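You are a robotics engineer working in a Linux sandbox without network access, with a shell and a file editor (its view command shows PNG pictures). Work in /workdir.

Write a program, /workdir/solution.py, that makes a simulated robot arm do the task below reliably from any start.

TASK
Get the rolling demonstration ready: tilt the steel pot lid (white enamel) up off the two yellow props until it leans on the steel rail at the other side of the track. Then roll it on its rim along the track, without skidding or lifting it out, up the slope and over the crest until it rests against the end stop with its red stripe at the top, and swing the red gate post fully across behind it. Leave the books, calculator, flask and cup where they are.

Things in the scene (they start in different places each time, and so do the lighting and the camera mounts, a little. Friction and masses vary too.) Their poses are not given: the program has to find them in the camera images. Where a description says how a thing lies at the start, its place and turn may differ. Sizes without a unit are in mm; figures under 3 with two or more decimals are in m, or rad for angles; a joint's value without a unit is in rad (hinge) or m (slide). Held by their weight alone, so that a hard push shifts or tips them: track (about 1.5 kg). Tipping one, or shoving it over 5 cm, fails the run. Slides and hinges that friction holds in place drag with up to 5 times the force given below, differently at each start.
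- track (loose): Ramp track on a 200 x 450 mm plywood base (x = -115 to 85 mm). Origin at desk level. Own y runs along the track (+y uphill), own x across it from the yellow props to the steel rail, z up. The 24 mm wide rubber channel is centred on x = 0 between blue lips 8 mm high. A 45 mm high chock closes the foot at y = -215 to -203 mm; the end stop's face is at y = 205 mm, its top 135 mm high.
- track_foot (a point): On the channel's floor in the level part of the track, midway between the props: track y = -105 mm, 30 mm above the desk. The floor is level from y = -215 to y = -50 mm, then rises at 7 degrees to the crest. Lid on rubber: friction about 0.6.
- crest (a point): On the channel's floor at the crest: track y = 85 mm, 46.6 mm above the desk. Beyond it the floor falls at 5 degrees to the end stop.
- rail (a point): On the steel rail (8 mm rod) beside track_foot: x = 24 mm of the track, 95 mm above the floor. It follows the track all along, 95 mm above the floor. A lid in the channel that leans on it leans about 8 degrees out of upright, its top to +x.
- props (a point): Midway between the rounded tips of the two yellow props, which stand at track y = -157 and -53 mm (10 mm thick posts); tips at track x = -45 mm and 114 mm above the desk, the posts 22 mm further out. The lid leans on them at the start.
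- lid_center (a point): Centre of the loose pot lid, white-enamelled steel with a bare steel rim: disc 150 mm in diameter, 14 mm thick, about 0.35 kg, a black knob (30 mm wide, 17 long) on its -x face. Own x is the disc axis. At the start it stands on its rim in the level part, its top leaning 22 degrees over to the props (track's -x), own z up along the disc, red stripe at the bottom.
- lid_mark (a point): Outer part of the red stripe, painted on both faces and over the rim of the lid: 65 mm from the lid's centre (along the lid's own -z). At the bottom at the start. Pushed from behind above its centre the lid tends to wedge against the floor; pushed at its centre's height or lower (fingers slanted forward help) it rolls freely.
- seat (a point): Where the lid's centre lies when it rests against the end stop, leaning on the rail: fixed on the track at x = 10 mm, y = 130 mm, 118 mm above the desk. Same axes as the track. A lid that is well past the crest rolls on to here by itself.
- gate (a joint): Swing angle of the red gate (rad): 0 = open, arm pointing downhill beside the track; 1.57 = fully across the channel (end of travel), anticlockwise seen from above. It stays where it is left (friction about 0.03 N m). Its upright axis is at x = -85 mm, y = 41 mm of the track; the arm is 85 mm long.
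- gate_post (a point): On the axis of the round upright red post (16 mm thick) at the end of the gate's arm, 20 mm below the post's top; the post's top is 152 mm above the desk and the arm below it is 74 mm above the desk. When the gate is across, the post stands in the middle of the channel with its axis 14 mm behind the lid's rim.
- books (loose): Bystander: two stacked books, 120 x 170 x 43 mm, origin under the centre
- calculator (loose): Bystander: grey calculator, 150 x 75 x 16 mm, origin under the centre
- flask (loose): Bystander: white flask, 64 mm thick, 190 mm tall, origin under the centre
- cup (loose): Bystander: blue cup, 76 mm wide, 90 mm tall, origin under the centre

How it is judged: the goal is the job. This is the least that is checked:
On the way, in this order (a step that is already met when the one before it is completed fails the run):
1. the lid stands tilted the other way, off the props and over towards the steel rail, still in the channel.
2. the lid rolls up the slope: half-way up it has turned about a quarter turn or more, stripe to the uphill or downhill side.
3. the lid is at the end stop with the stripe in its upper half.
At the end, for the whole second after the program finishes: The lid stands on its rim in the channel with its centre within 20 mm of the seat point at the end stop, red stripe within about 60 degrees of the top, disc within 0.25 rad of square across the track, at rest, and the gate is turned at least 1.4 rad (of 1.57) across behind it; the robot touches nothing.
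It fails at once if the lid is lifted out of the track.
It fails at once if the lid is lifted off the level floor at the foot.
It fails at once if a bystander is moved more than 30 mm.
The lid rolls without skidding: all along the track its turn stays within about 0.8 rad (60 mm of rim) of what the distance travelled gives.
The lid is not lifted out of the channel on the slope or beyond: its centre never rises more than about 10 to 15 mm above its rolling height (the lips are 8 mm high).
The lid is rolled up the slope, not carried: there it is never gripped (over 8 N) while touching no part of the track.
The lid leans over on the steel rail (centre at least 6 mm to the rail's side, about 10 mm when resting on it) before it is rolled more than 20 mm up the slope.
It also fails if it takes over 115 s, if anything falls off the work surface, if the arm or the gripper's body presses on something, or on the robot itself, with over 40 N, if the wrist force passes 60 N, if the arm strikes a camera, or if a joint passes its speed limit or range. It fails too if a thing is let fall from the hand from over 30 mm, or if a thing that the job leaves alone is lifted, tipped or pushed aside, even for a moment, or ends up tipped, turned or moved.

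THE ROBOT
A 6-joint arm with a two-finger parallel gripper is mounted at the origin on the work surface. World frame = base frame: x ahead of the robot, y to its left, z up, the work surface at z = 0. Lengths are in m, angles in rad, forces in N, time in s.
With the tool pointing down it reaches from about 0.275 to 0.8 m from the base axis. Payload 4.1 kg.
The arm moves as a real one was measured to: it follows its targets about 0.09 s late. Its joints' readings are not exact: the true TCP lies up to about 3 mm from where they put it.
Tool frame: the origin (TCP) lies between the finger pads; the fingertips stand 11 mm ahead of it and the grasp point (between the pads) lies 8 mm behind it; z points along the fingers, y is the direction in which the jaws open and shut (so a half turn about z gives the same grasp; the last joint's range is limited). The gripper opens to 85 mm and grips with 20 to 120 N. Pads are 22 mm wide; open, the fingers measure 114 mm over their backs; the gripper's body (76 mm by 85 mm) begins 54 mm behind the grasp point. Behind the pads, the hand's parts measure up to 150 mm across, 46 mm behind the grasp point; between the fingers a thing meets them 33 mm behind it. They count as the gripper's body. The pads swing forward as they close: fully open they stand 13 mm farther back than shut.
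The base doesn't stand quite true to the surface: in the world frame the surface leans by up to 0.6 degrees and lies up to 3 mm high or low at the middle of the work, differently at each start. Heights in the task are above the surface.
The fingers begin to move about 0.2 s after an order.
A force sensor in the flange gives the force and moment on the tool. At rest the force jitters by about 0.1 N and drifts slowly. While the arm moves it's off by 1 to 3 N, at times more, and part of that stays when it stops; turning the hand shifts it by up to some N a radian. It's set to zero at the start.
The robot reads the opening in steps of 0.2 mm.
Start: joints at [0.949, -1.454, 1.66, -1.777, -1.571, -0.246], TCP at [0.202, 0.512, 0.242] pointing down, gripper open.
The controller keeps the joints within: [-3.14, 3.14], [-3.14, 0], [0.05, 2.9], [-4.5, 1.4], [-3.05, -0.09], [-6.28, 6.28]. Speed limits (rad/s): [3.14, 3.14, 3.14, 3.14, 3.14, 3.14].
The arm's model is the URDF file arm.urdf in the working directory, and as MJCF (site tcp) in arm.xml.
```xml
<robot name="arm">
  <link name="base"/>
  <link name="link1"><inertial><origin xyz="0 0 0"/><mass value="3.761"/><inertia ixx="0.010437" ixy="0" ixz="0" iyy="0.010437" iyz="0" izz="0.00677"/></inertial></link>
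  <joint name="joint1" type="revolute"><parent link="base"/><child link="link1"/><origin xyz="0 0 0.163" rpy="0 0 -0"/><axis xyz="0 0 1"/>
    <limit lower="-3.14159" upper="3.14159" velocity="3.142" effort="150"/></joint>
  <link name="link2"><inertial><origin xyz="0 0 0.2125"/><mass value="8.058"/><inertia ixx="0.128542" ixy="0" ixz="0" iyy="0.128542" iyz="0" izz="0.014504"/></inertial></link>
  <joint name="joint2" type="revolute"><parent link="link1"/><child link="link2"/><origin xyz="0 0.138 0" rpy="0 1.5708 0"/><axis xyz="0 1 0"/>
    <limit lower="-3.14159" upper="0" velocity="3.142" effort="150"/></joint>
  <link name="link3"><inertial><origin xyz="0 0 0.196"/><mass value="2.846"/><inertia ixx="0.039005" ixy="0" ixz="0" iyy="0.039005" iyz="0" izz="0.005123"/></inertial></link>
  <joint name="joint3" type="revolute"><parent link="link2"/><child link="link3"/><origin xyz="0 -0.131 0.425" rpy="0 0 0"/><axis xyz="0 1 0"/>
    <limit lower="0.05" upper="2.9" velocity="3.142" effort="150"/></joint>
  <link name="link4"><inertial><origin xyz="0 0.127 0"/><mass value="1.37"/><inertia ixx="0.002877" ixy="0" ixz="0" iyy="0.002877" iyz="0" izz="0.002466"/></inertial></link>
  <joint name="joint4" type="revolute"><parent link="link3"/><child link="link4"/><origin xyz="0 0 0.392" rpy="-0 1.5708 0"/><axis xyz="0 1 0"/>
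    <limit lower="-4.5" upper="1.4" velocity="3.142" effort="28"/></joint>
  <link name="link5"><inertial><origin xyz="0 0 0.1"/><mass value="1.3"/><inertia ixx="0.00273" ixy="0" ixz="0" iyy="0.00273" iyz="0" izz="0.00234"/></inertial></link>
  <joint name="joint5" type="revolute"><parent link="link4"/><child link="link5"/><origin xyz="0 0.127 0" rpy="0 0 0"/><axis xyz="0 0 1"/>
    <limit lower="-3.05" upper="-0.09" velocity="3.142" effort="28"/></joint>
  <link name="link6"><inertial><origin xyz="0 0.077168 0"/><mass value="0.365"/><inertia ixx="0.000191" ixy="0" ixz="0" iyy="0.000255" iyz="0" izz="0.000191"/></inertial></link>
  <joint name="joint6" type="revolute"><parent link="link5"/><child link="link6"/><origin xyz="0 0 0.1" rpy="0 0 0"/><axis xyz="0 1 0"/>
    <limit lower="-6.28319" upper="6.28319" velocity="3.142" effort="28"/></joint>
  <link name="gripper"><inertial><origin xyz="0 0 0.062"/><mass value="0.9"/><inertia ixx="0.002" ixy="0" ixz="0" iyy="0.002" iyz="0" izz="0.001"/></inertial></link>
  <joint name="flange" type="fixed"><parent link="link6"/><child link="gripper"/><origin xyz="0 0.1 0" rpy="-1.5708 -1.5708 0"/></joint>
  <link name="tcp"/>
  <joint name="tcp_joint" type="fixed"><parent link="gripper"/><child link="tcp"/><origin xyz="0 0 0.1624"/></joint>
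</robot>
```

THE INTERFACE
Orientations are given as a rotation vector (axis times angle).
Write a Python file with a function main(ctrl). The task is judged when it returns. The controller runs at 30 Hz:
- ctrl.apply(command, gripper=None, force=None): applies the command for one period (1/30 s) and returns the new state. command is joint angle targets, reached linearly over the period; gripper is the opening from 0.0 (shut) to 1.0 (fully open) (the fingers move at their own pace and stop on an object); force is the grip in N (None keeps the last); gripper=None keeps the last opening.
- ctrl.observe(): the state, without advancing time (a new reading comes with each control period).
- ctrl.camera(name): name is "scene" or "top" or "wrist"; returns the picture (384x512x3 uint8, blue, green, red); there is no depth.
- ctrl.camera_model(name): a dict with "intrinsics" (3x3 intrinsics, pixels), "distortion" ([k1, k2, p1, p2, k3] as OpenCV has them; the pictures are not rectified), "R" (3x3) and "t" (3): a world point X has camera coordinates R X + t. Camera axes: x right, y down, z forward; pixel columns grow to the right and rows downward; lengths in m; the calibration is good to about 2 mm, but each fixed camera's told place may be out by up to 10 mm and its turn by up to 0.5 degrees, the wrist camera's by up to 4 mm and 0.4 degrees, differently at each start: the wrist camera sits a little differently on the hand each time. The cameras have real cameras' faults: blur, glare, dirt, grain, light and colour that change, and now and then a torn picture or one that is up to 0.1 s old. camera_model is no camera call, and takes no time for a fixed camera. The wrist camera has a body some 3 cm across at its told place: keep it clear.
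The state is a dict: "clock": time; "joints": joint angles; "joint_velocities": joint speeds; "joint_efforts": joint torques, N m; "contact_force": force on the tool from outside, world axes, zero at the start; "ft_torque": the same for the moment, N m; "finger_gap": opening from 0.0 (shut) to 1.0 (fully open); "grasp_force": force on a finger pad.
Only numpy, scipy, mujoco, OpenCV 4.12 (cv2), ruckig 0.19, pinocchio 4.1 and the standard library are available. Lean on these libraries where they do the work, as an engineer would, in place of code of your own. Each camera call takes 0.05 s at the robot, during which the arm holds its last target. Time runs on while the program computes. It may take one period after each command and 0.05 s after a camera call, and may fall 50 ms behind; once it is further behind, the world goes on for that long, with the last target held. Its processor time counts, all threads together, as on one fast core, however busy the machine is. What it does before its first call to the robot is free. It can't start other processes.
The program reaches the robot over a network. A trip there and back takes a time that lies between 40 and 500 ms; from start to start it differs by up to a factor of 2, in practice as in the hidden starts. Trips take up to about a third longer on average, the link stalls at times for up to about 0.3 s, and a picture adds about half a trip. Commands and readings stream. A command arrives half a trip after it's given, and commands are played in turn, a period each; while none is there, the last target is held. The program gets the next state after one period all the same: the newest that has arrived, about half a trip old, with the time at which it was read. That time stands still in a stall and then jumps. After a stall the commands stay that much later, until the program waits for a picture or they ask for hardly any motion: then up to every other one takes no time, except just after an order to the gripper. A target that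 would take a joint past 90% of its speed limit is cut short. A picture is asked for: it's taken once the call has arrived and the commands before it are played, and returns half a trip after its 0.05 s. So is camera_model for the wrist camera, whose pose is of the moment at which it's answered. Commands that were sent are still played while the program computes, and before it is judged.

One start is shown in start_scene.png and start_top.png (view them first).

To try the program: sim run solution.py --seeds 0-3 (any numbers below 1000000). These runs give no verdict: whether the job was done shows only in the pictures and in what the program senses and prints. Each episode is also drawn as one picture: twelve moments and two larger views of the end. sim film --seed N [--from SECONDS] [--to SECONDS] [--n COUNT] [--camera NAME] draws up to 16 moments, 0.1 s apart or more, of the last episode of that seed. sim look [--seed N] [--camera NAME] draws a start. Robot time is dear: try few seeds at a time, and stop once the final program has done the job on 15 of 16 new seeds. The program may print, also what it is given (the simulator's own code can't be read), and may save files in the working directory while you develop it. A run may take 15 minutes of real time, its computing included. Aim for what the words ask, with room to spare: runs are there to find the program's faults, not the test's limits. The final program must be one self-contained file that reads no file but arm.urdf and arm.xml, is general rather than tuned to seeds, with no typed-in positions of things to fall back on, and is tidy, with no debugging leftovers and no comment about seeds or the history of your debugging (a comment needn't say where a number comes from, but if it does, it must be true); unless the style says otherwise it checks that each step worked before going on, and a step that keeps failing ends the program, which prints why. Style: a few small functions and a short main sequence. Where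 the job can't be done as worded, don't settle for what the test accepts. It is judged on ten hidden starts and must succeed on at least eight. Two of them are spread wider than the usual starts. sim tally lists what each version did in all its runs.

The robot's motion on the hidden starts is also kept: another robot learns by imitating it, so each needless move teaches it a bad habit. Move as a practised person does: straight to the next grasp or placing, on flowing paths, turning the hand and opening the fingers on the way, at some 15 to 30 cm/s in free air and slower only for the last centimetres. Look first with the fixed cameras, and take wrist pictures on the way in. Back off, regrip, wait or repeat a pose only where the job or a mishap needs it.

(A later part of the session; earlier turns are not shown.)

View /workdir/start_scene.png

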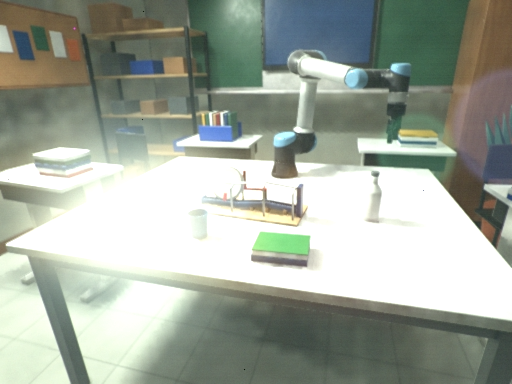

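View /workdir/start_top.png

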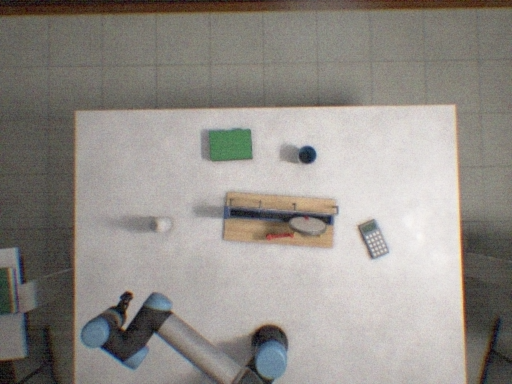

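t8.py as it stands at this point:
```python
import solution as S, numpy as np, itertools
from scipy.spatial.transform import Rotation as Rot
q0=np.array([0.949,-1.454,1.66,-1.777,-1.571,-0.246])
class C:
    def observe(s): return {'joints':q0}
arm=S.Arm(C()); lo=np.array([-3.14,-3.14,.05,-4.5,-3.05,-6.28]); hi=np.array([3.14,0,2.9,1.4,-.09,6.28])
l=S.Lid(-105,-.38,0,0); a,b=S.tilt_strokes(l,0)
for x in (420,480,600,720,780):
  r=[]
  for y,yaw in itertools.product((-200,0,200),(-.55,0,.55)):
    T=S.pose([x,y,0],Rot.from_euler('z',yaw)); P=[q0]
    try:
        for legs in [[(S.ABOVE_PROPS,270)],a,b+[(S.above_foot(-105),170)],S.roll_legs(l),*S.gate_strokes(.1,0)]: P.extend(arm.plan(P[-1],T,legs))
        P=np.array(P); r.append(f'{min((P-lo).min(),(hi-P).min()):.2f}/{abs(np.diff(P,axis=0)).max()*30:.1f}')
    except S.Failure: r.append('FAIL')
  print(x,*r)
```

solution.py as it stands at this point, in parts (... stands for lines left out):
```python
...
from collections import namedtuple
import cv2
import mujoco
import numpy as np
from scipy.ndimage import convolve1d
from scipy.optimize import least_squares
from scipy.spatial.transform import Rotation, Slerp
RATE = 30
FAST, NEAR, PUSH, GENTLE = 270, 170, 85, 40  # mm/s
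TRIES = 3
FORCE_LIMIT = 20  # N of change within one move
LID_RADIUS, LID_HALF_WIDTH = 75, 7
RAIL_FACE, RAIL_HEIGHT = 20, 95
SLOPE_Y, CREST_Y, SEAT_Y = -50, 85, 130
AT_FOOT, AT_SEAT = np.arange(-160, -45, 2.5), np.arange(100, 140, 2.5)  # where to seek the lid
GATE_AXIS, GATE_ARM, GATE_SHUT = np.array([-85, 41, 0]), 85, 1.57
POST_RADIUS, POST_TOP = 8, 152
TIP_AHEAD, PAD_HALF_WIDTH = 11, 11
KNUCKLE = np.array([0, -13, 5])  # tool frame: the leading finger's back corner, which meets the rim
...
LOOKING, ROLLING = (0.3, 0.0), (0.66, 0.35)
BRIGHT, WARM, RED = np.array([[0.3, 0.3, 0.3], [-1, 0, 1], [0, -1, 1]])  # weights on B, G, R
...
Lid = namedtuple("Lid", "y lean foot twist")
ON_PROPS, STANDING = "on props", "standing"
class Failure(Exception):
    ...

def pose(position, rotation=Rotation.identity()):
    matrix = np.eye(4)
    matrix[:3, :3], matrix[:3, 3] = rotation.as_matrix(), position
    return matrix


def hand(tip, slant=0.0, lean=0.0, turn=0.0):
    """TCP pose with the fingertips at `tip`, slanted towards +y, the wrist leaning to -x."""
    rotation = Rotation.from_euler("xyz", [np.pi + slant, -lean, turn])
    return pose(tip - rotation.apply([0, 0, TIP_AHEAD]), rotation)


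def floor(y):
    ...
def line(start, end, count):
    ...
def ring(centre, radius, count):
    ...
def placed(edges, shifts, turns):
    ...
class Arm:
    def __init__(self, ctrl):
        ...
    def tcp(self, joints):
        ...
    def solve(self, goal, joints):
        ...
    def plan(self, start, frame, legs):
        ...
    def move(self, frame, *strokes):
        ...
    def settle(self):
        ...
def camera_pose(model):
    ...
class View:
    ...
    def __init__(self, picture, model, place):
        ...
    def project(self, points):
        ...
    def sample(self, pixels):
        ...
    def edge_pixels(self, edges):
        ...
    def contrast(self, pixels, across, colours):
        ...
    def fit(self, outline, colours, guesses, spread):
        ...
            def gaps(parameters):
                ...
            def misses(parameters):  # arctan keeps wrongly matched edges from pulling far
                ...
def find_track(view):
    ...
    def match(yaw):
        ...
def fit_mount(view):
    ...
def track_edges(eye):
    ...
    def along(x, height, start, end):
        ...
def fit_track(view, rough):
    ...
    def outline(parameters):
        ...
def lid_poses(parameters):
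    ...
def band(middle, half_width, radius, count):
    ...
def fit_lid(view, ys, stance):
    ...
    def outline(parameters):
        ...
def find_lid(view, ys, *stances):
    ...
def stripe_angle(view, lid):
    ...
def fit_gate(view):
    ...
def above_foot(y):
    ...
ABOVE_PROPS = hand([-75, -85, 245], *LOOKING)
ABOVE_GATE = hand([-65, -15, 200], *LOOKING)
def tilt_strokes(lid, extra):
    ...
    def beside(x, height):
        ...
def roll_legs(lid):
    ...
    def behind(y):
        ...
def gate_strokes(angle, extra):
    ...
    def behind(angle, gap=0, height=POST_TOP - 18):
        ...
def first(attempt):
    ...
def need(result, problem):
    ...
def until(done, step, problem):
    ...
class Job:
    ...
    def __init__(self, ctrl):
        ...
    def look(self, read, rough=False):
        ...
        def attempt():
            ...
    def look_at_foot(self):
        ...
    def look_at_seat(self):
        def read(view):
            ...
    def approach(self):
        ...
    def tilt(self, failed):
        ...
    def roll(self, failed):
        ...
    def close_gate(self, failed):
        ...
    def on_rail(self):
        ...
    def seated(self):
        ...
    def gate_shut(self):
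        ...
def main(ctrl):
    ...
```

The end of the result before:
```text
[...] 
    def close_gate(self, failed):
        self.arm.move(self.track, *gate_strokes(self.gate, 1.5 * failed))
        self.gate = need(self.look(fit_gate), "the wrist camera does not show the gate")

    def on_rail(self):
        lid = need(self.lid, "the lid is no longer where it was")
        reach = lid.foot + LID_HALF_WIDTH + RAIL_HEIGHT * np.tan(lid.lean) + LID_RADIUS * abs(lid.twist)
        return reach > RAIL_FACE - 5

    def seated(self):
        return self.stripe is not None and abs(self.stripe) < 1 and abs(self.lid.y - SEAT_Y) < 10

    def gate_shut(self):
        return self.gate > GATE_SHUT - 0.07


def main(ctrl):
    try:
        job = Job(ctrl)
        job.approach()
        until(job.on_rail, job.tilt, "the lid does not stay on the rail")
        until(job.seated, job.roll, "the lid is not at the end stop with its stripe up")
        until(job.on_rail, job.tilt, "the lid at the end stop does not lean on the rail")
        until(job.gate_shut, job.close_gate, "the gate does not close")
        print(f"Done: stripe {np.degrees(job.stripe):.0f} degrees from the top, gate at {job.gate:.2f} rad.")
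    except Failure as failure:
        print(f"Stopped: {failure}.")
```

```bash
cd /workdir; sed -i 's/(420,480,600,720,780)/(470,670,690,710)/; s/itertools.product((-200,0,200),(-.55,0,.55))/itertools.product((-165,-115,135),(-.39,.26,.39))/' t8.py; python t8.py
```

```text
470 0.68/1.1 0.81/1.1 0.80/1.2 0.60/1.1 0.75/1.0 0.78/1.1 0.29/1.7 0.67/1.1 0.69/1.0
670 0.75/1.1 0.27/1.3 FAIL 0.75/1.2 0.55/1.1 0.07/1.9 0.76/1.8 0.75/1.1 0.76/1.1
690 0.75/1.2 FAIL FAIL 0.75/1.2 0.46/1.1 FAIL 0.76/1.8 0.75/1.1 0.71/1.1
710 0.75/1.2 FAIL FAIL 0.75/1.2 0.28/1.1 FAIL 0.77/1.8 0.75/1.1 0.66/1.1
```

```bash
cd /workdir; python - <<'E'
s=open('solution.py').read()
s=s.replace("def hand(tip, slant=0.0, lean=0.0, turn=0.0):","def hand(tip, slant=0.0, lean=0.0):").replace('Rotation.from_euler("xyz", [np.pi + slant, -lean, turn])','Rotation.from_euler("xy", [np.pi + slant, -lean])')
open('solution.py','w').write(s)
E
cat > ends.py <<'E'
import sys,re,cv2,numpy as np
I=[cv2.imread(f) for f in re.findall(r'/workdir/pics/\S+png',open(sys.argv[1]).read())]
I=[np.hstack([i[675:,:600],cv2.resize(i[775:1000,750:1050],(600,450))]) for i in I]
I=[cv2.resize(i,None,fx=.8,fy=.8,interpolation=cv2.INTER_AREA) for i in I]
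cv2.imwrite('a.png',np.vstack([np.hstack(I[k:k+2]) for k in range(0,len(I),2)]))
E
sim run solution.py --seeds 100-107 > r1.txt; grep -v "drawn\|printed" r1.txt; python ends.py r1.txt
```

View /workdir/a.png

```text
seed 100: ran (19.22 s)
  peaks (forces smoothed over 0.04 s; joint_speed as a share of its limit): {'wrist_N': 2.51, 'joint_speed': 0.36}
    Done: stripe -1 degrees from the top, gate at 1.55 rad.
seed 101: ran (23.28 s)
  peaks (forces smoothed over 0.04 s; joint_speed as a share of its limit): {'wrist_N': 2.91, 'joint_speed': 0.34}
    Done: stripe -8 degrees from the top, gate at 1.56 rad.
seed 102: ran (18.78 s)
  peaks (forces smoothed over 0.04 s; joint_speed as a share of its limit): {'wrist_N': 2.16, 'joint_speed': 0.33}
    Done: stripe 2 degrees from the top, gate at 1.54 rad.
seed 103: ran (19.44 s)
  peaks (forces smoothed over 0.04 s; joint_speed as a share of its limit): {'wrist_N': 1.88, 'joint_speed': 0.32}
    Done: stripe 12 degrees from the top, gate at 1.56 rad.
seed 104: ran (18.07 s)
  peaks (forces smoothed over 0.04 s; joint_speed as a share of its limit): {'wrist_N': 2.19, 'joint_speed': 0.37}
    Done: stripe -4 degrees from the top, gate at 1.55 rad.
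seed 105: ran (22.74 s)
  peaks (forces smoothed over 0.04 s; joint_speed as a share of its limit): {'wrist_N': 2.92, 'joint_speed': 0.34}
    Done: stripe 9 degrees from the top, gate at 1.56 rad.
seed 106: ran (19.26 s)
  peaks (forces smoothed over 0.04 s; joint_speed as a share of its limit): {'wrist_N': 2.71, 'joint_speed': 0.35}
    Done: stripe 7 degrees from the top, gate at 1.56 rad.
seed 107: ran (19.69 s)
  peaks (forces smoothed over 0.04 s; joint_speed as a share of its limit): {'wrist_N': 3.0, 'joint_speed': 0.33}
    Done: stripe 11 degrees from the top, gate at 1.57 rad.
8 run
```

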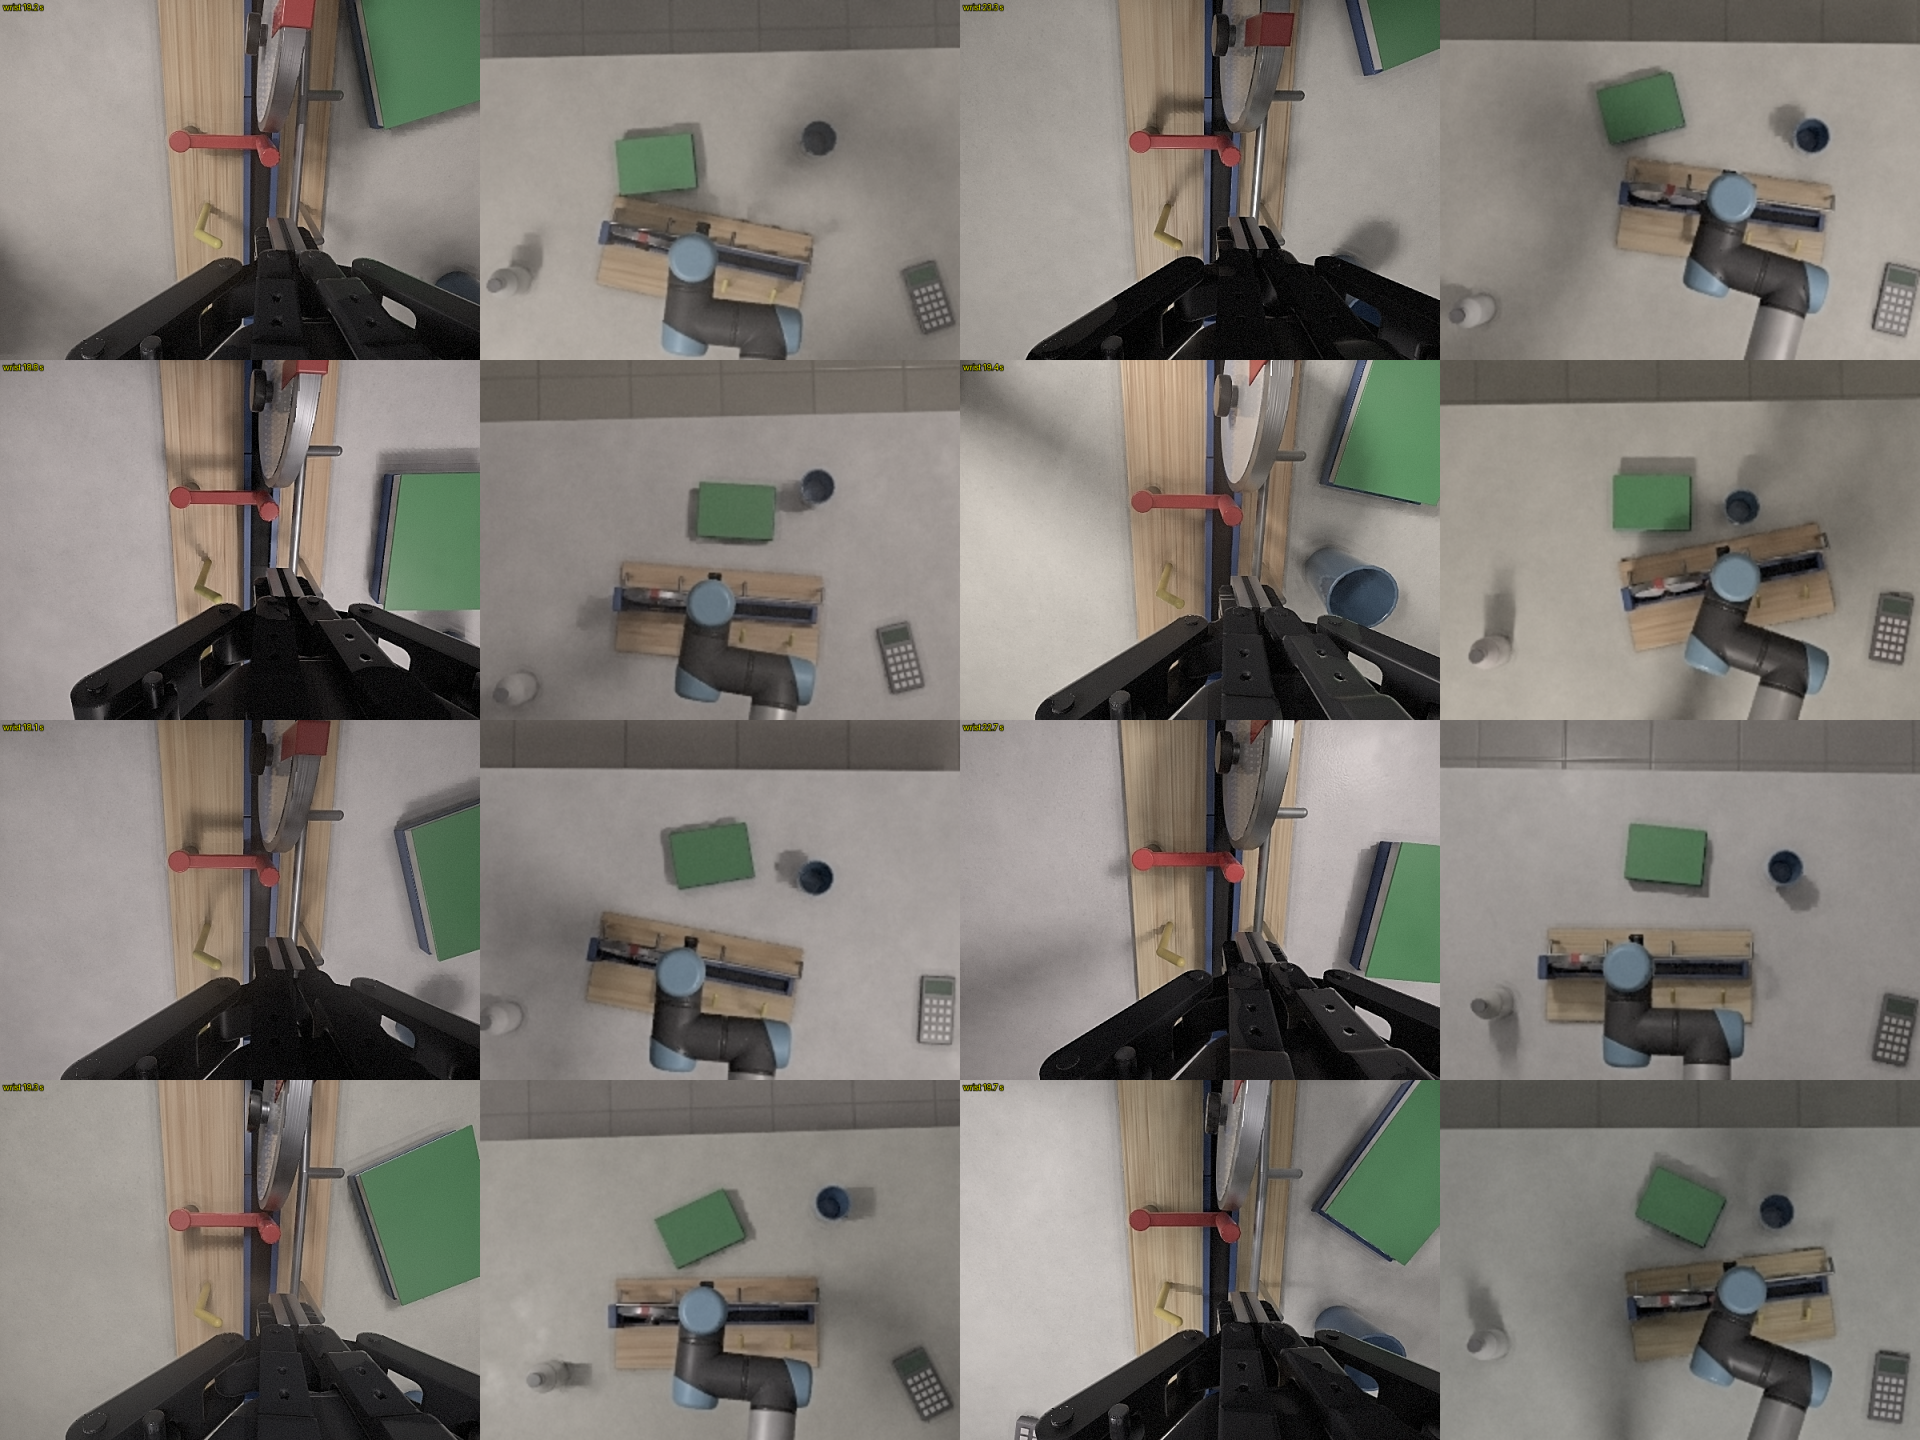

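```bash
cd /workdir; sim film --seed 101 --from 11.3 --to 14.3 --n 16 --camera wrist; sim film --seed 105 --from 11.0 --to 17.0 --n 16 --camera wrist; python -c "
import cv2,glob,numpy as np
cv2.imwrite('a.png',np.vstack([cv2.imread(glob.glob(f'pics/part_*_{s}.png')[0]) for s in (101,105)]))"
```

View /workdir/a.png

```text
picture: /workdir/pics/part_3_101.png
picture: /workdir/pics/part_4_105.png
```

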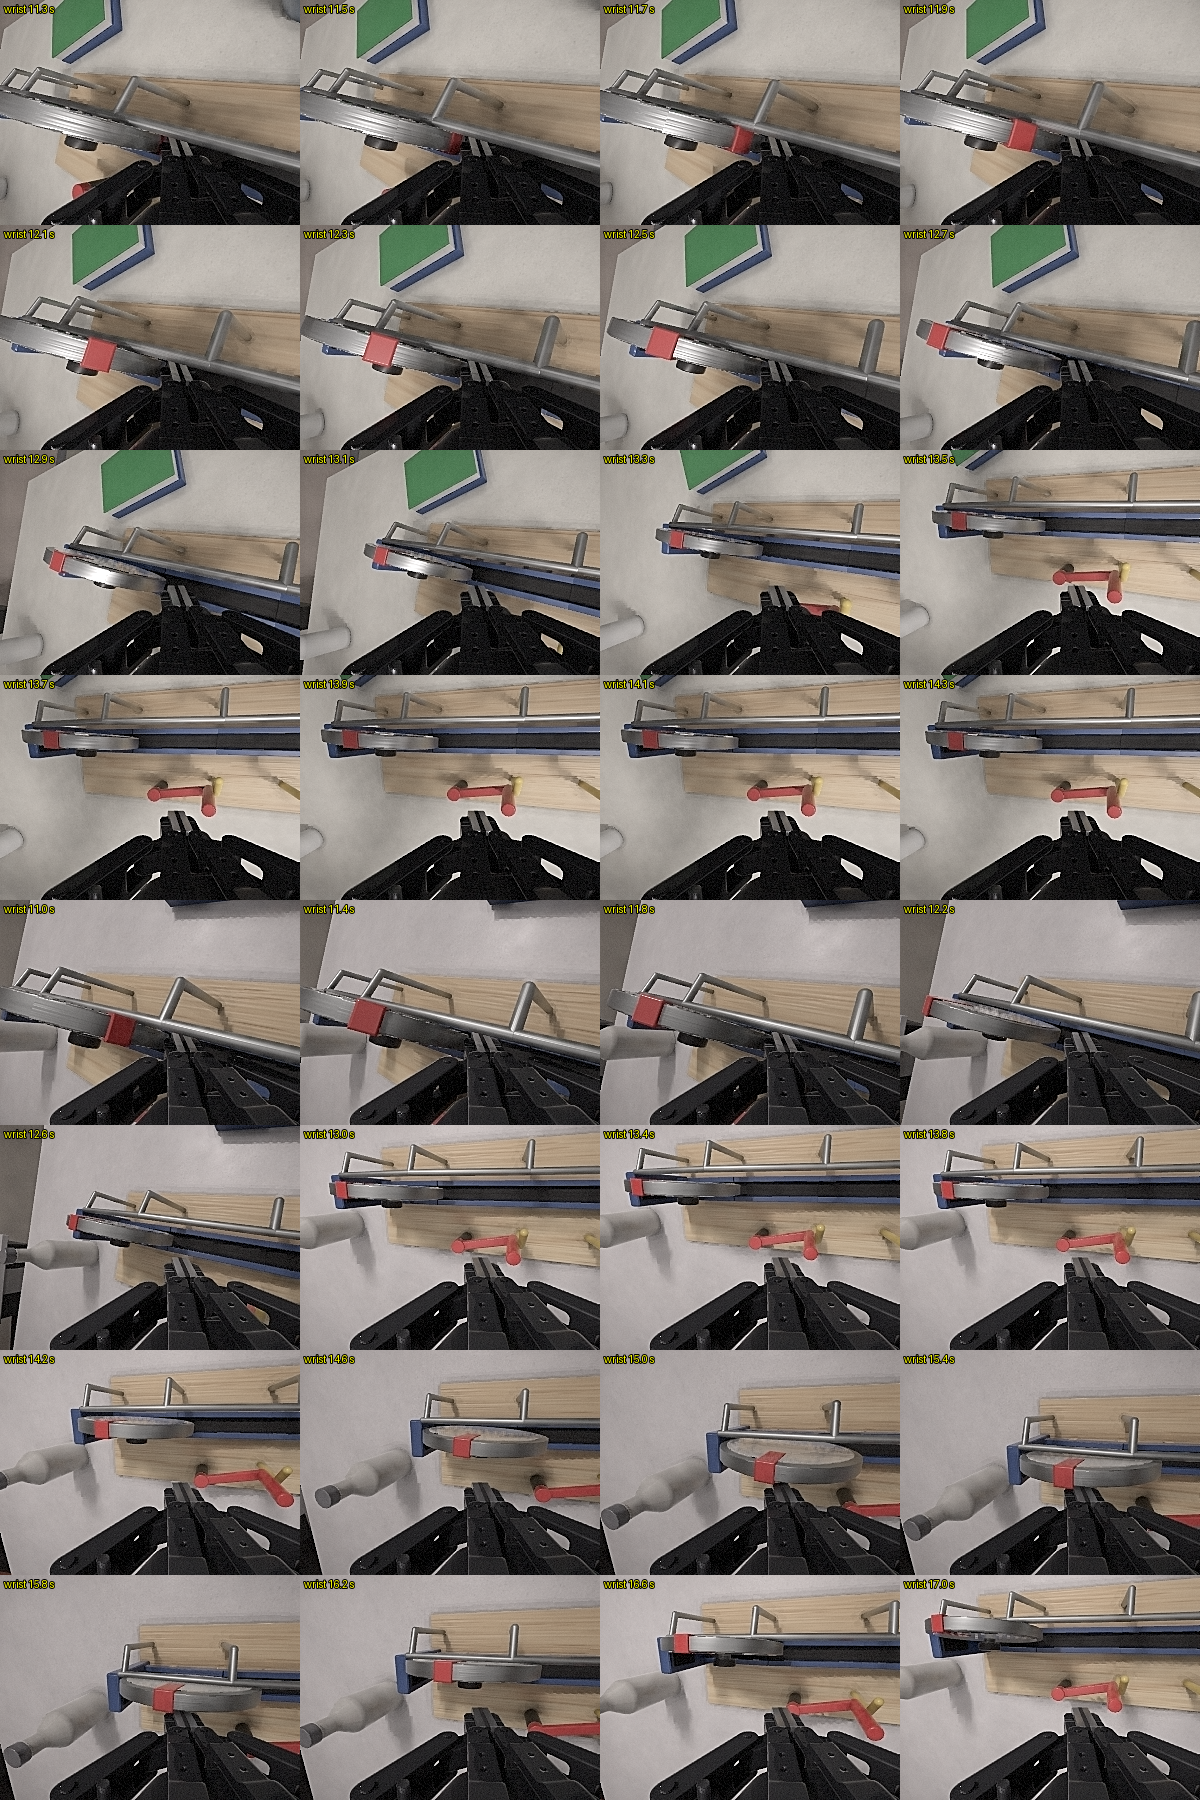

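```bash
cd /workdir; sim run solution.py --seeds 5001-5008 > r2.txt; grep -v "drawn\|printed" r2.txt; python ends.py r2.txt; sim tally | tail -25
```

View /workdir/a.png

```text
seed 5001: ran (22.81 s)
  peaks (forces smoothed over 0.04 s; joint_speed as a share of its limit): {'wrist_N': 7.83, 'joint_speed': 0.35}
    Done: stripe -1 degrees from the top, gate at 1.56 rad.
seed 5002: ran (19.53 s)
  peaks (forces smoothed over 0.04 s; joint_speed as a share of its limit): {'wrist_N': 3.63, 'joint_speed': 0.41}
    Done: stripe 6 degrees from the top, gate at 1.55 rad.
seed 5003: ran (20.29 s)
  peaks (forces smoothed over 0.04 s; joint_speed as a share of its limit): {'wrist_N': 2.18, 'joint_speed': 0.34}
    Done: stripe -1 degrees from the top, gate at 1.55 rad.
seed 5004: ran (19.81 s)
  peaks (forces smoothed over 0.04 s; joint_speed as a share of its limit): {'wrist_N': 2.72, 'joint_speed': 0.35}
    Done: stripe 4 degrees from the top, gate at 1.56 rad.
seed 5005: ran (19.6 s)
  peaks (forces smoothed over 0.04 s; joint_speed as a share of its limit): {'wrist_N': 2.66, 'joint_speed': 0.35}
    Done: stripe 1 degrees from the top, gate at 1.56 rad.
seed 5006: ran (19.86 s)
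  peaks (forces smoothed over 0.04 s; joint_speed as a share of its limit): {'wrist_N': 3.18, 'joint_speed': 0.33}
    Done: stripe -3 degrees from the top, gate at 1.55 rad.
seed 5007: ran (20.19 s)
  peaks (forces smoothed over 0.04 s; joint_speed as a share of its limit): {'wrist_N': 4.6, 'joint_speed': 0.33}
    Done: stripe 7 degrees from the top, gate at 1.53 rad.
seed 5008: ran (19.22 s)
  peaks (forces smoothed over 0.04 s; joint_speed as a share of its limit): {'wrist_N': 2.96, 'joint_speed': 0.35}
    Done: stripe 5 degrees from the top, gate at 1.54 rad.
8 run
version 1, probe.py: 1 runs, on seeds 0; peak wrist force 2 N, highest fall 0 mm, largest shift of a thing to be left alone 0 mm
version 2, p2.py: 8 runs, on seeds 0-7; peak wrist force 3 N, highest fall 0 mm, largest shift of a thing to be left alone 0 mm
version 3, p2.py: 3 runs, on seeds 10-12; peak wrist force 3 N, highest fall 0 mm, largest shift of a thing to be left alone 0 mm
version 4, dev.py: 1 runs, on seeds 0; peak wrist force 7 N, highest fall 0 mm, largest shift of a thing to be left alone 0 mm
version 5, dev.py: 3 runs, on seeds 1-3; peak wrist force 7 N, highest fall 0 mm, largest shift of a thing to be left alone 0 mm
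version 6, devf.py: 1 runs, on seeds 4; peak wrist force 3 N, highest fall 0 mm, largest shift of a thing to be left alone 0 mm
version 7, dev.py: 4 runs, on seeds 5-8; peak wrist force 3 N, highest fall 0 mm, largest shift of a thing to be left alone 0 mm
version 8, solution.py as it stands: 16 runs, on seeds 100-107,5001-5008; peak wrist force 8 N, highest fall 0 mm, largest shift of a thing to be left alone 0 mm
```

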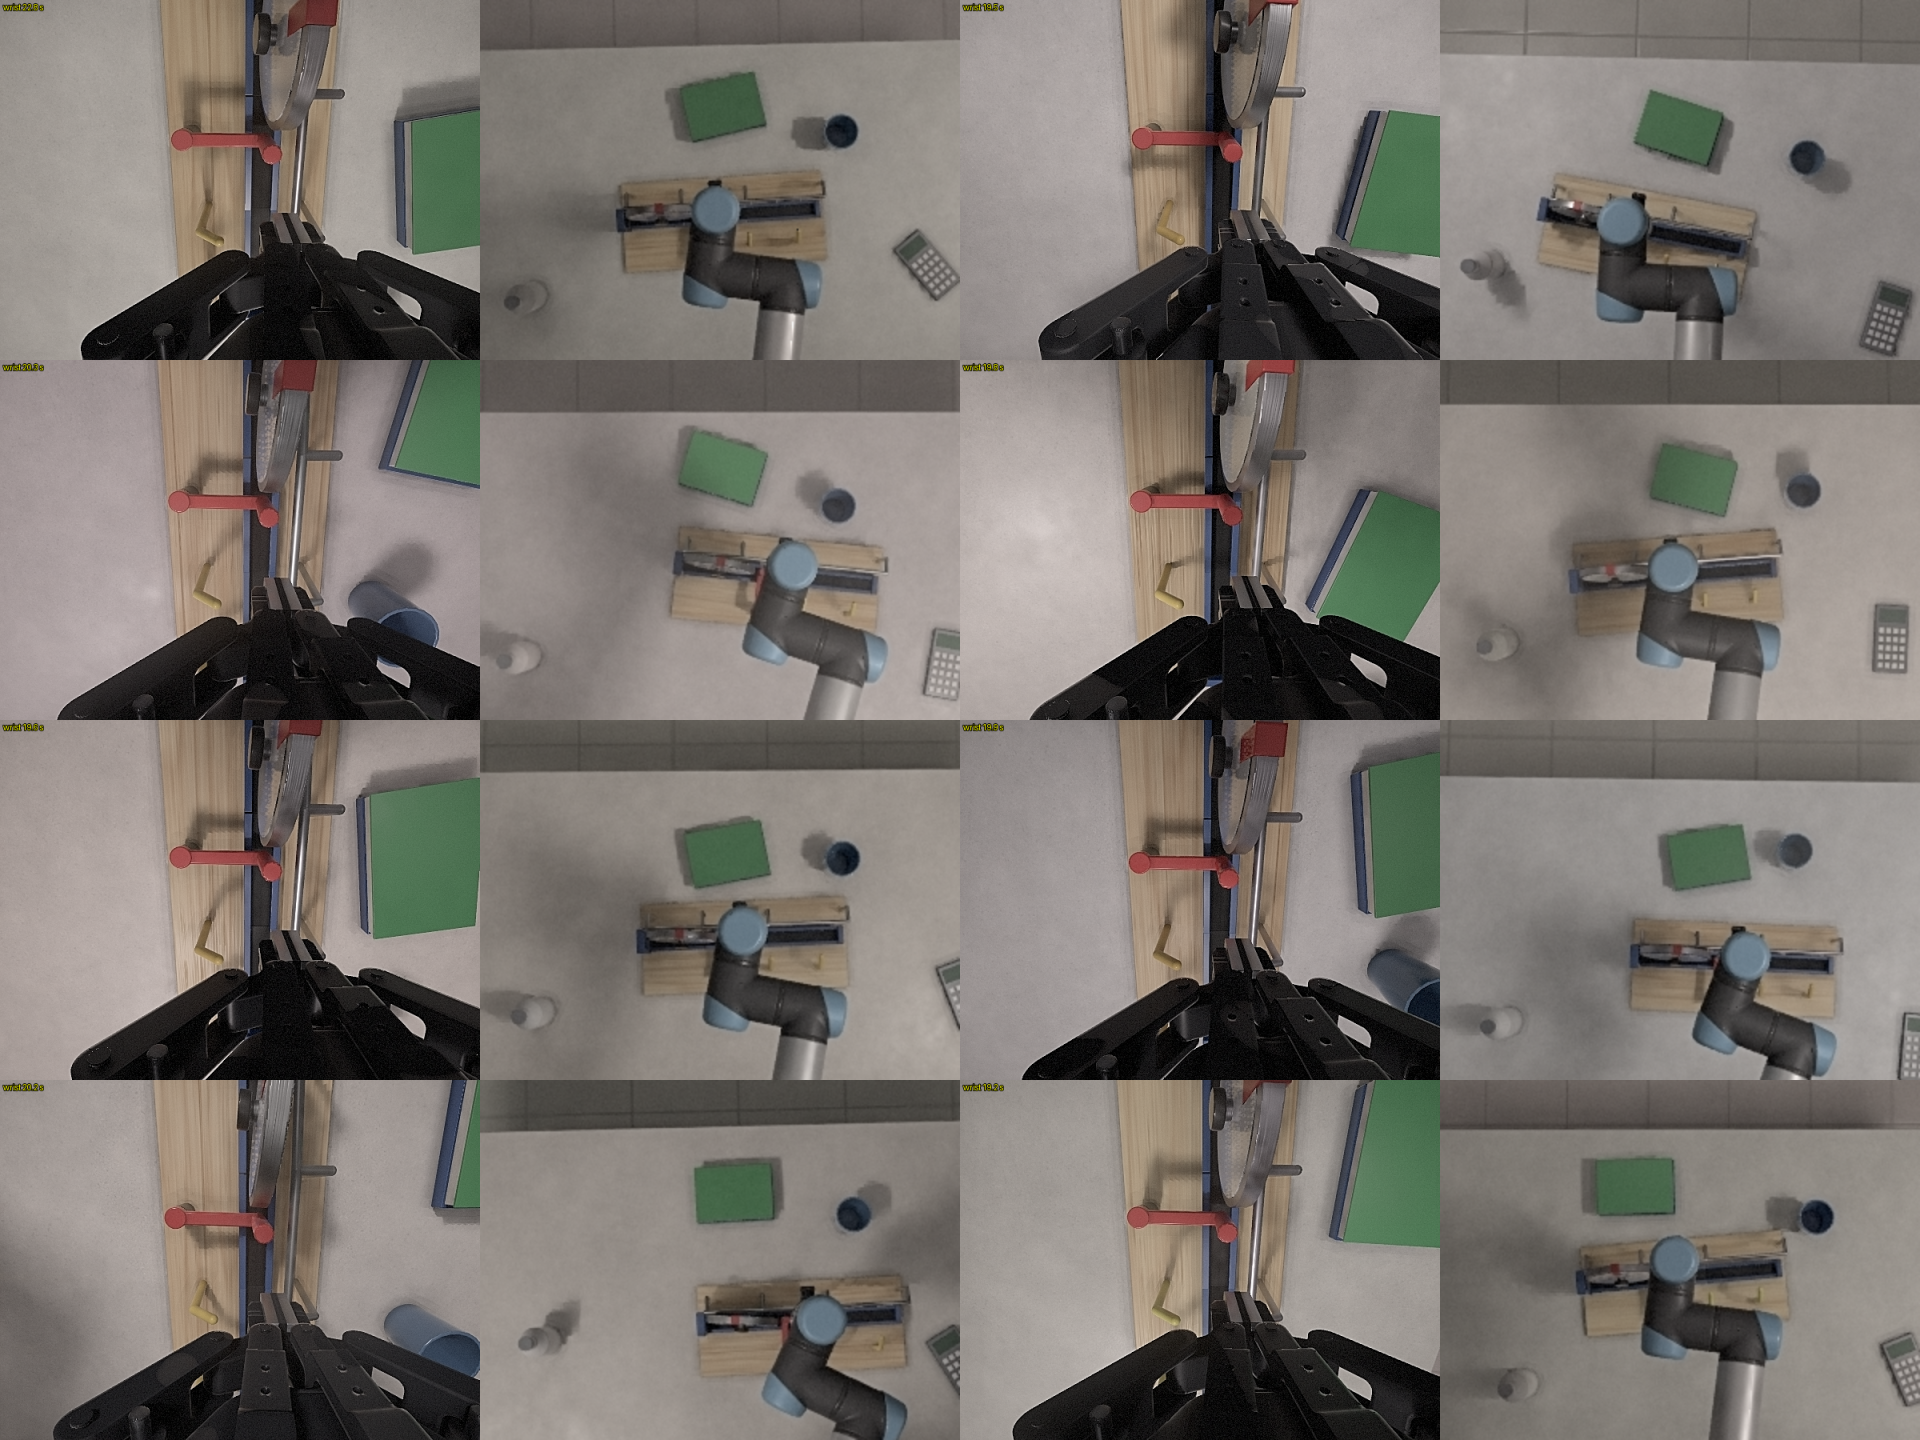

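```bash
cd /workdir; sim film --seed 5001 --from 10.5 --to 18 --n 16 --camera wrist; sim film --seed 5007 --from 11.5 --to 15.3 --n 12 --camera wrist; python -c "
import cv2,glob,numpy as np
cv2.imwrite('a.png',np.vstack([cv2.imread(glob.glob(f'pics/part_*_{s}.png')[0]) for s in (5001,5007)]))"; grep -n "seed\|dbg\|pickle" solution.py
```

View /workdir/a.png

```text
picture: /workdir/pics/part_5_5001.png
picture: /workdir/pics/part_6_5007.png
```

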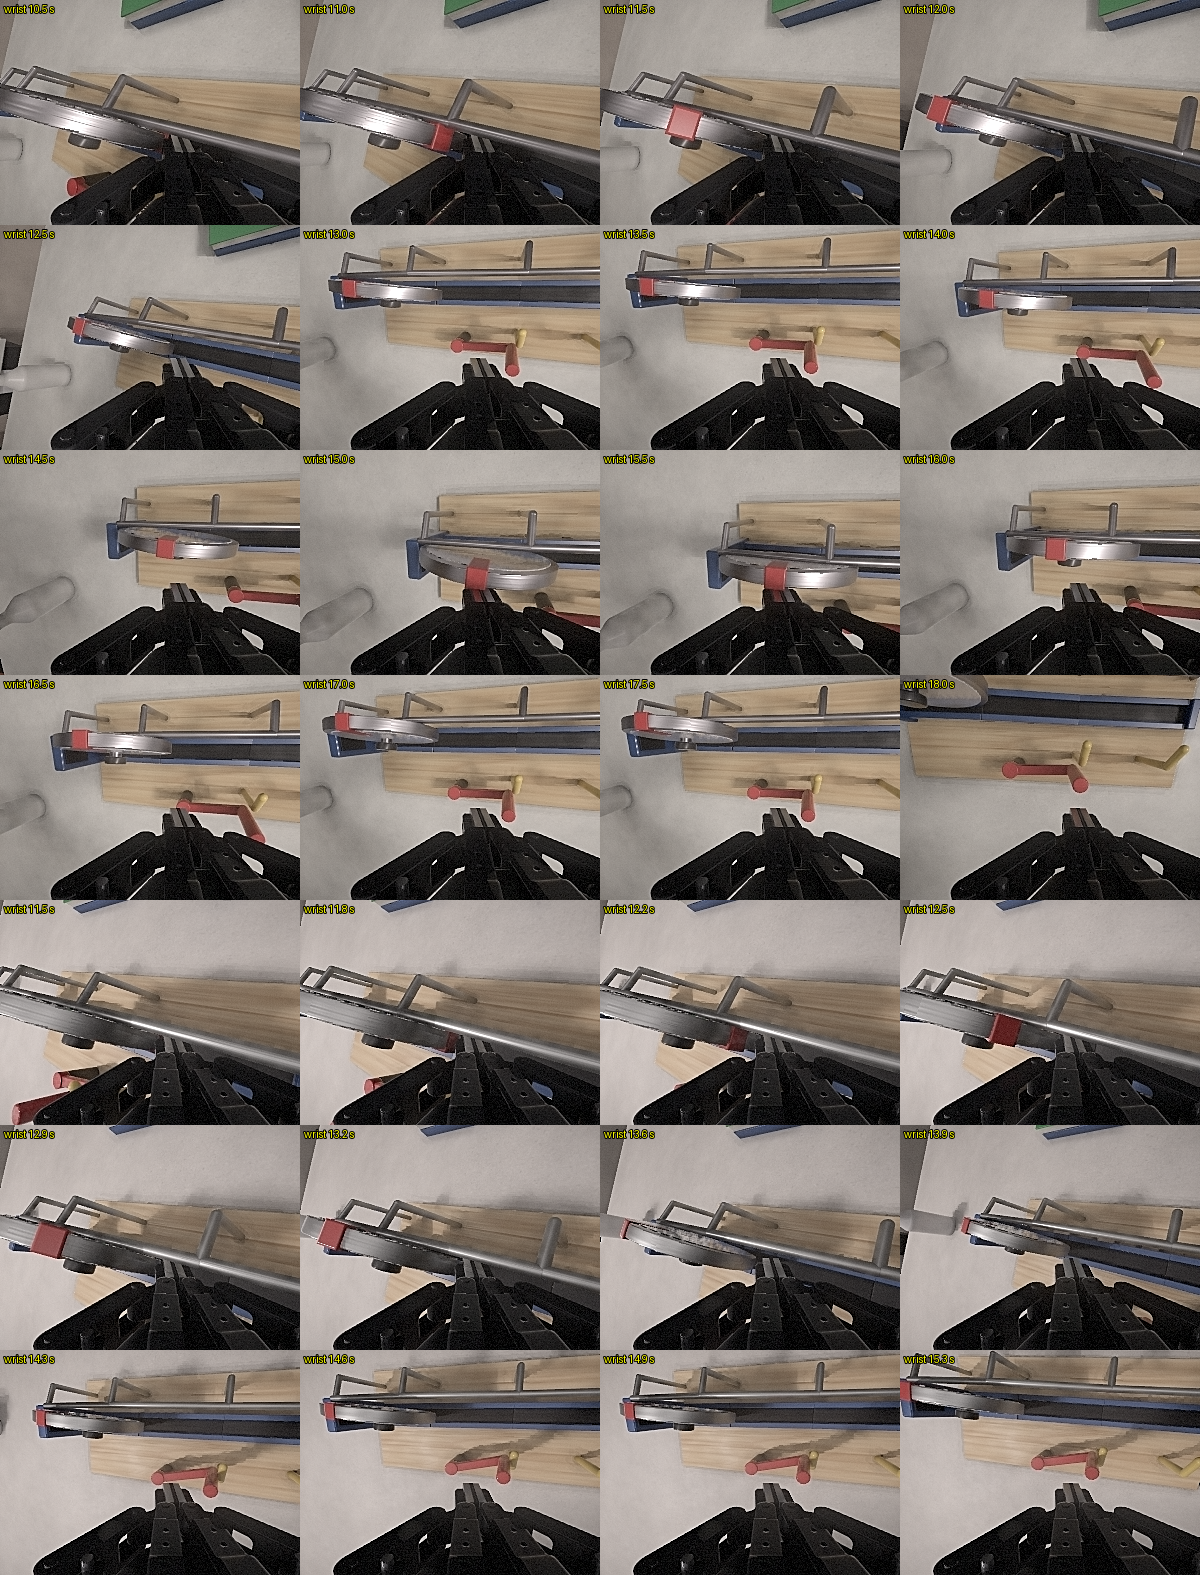

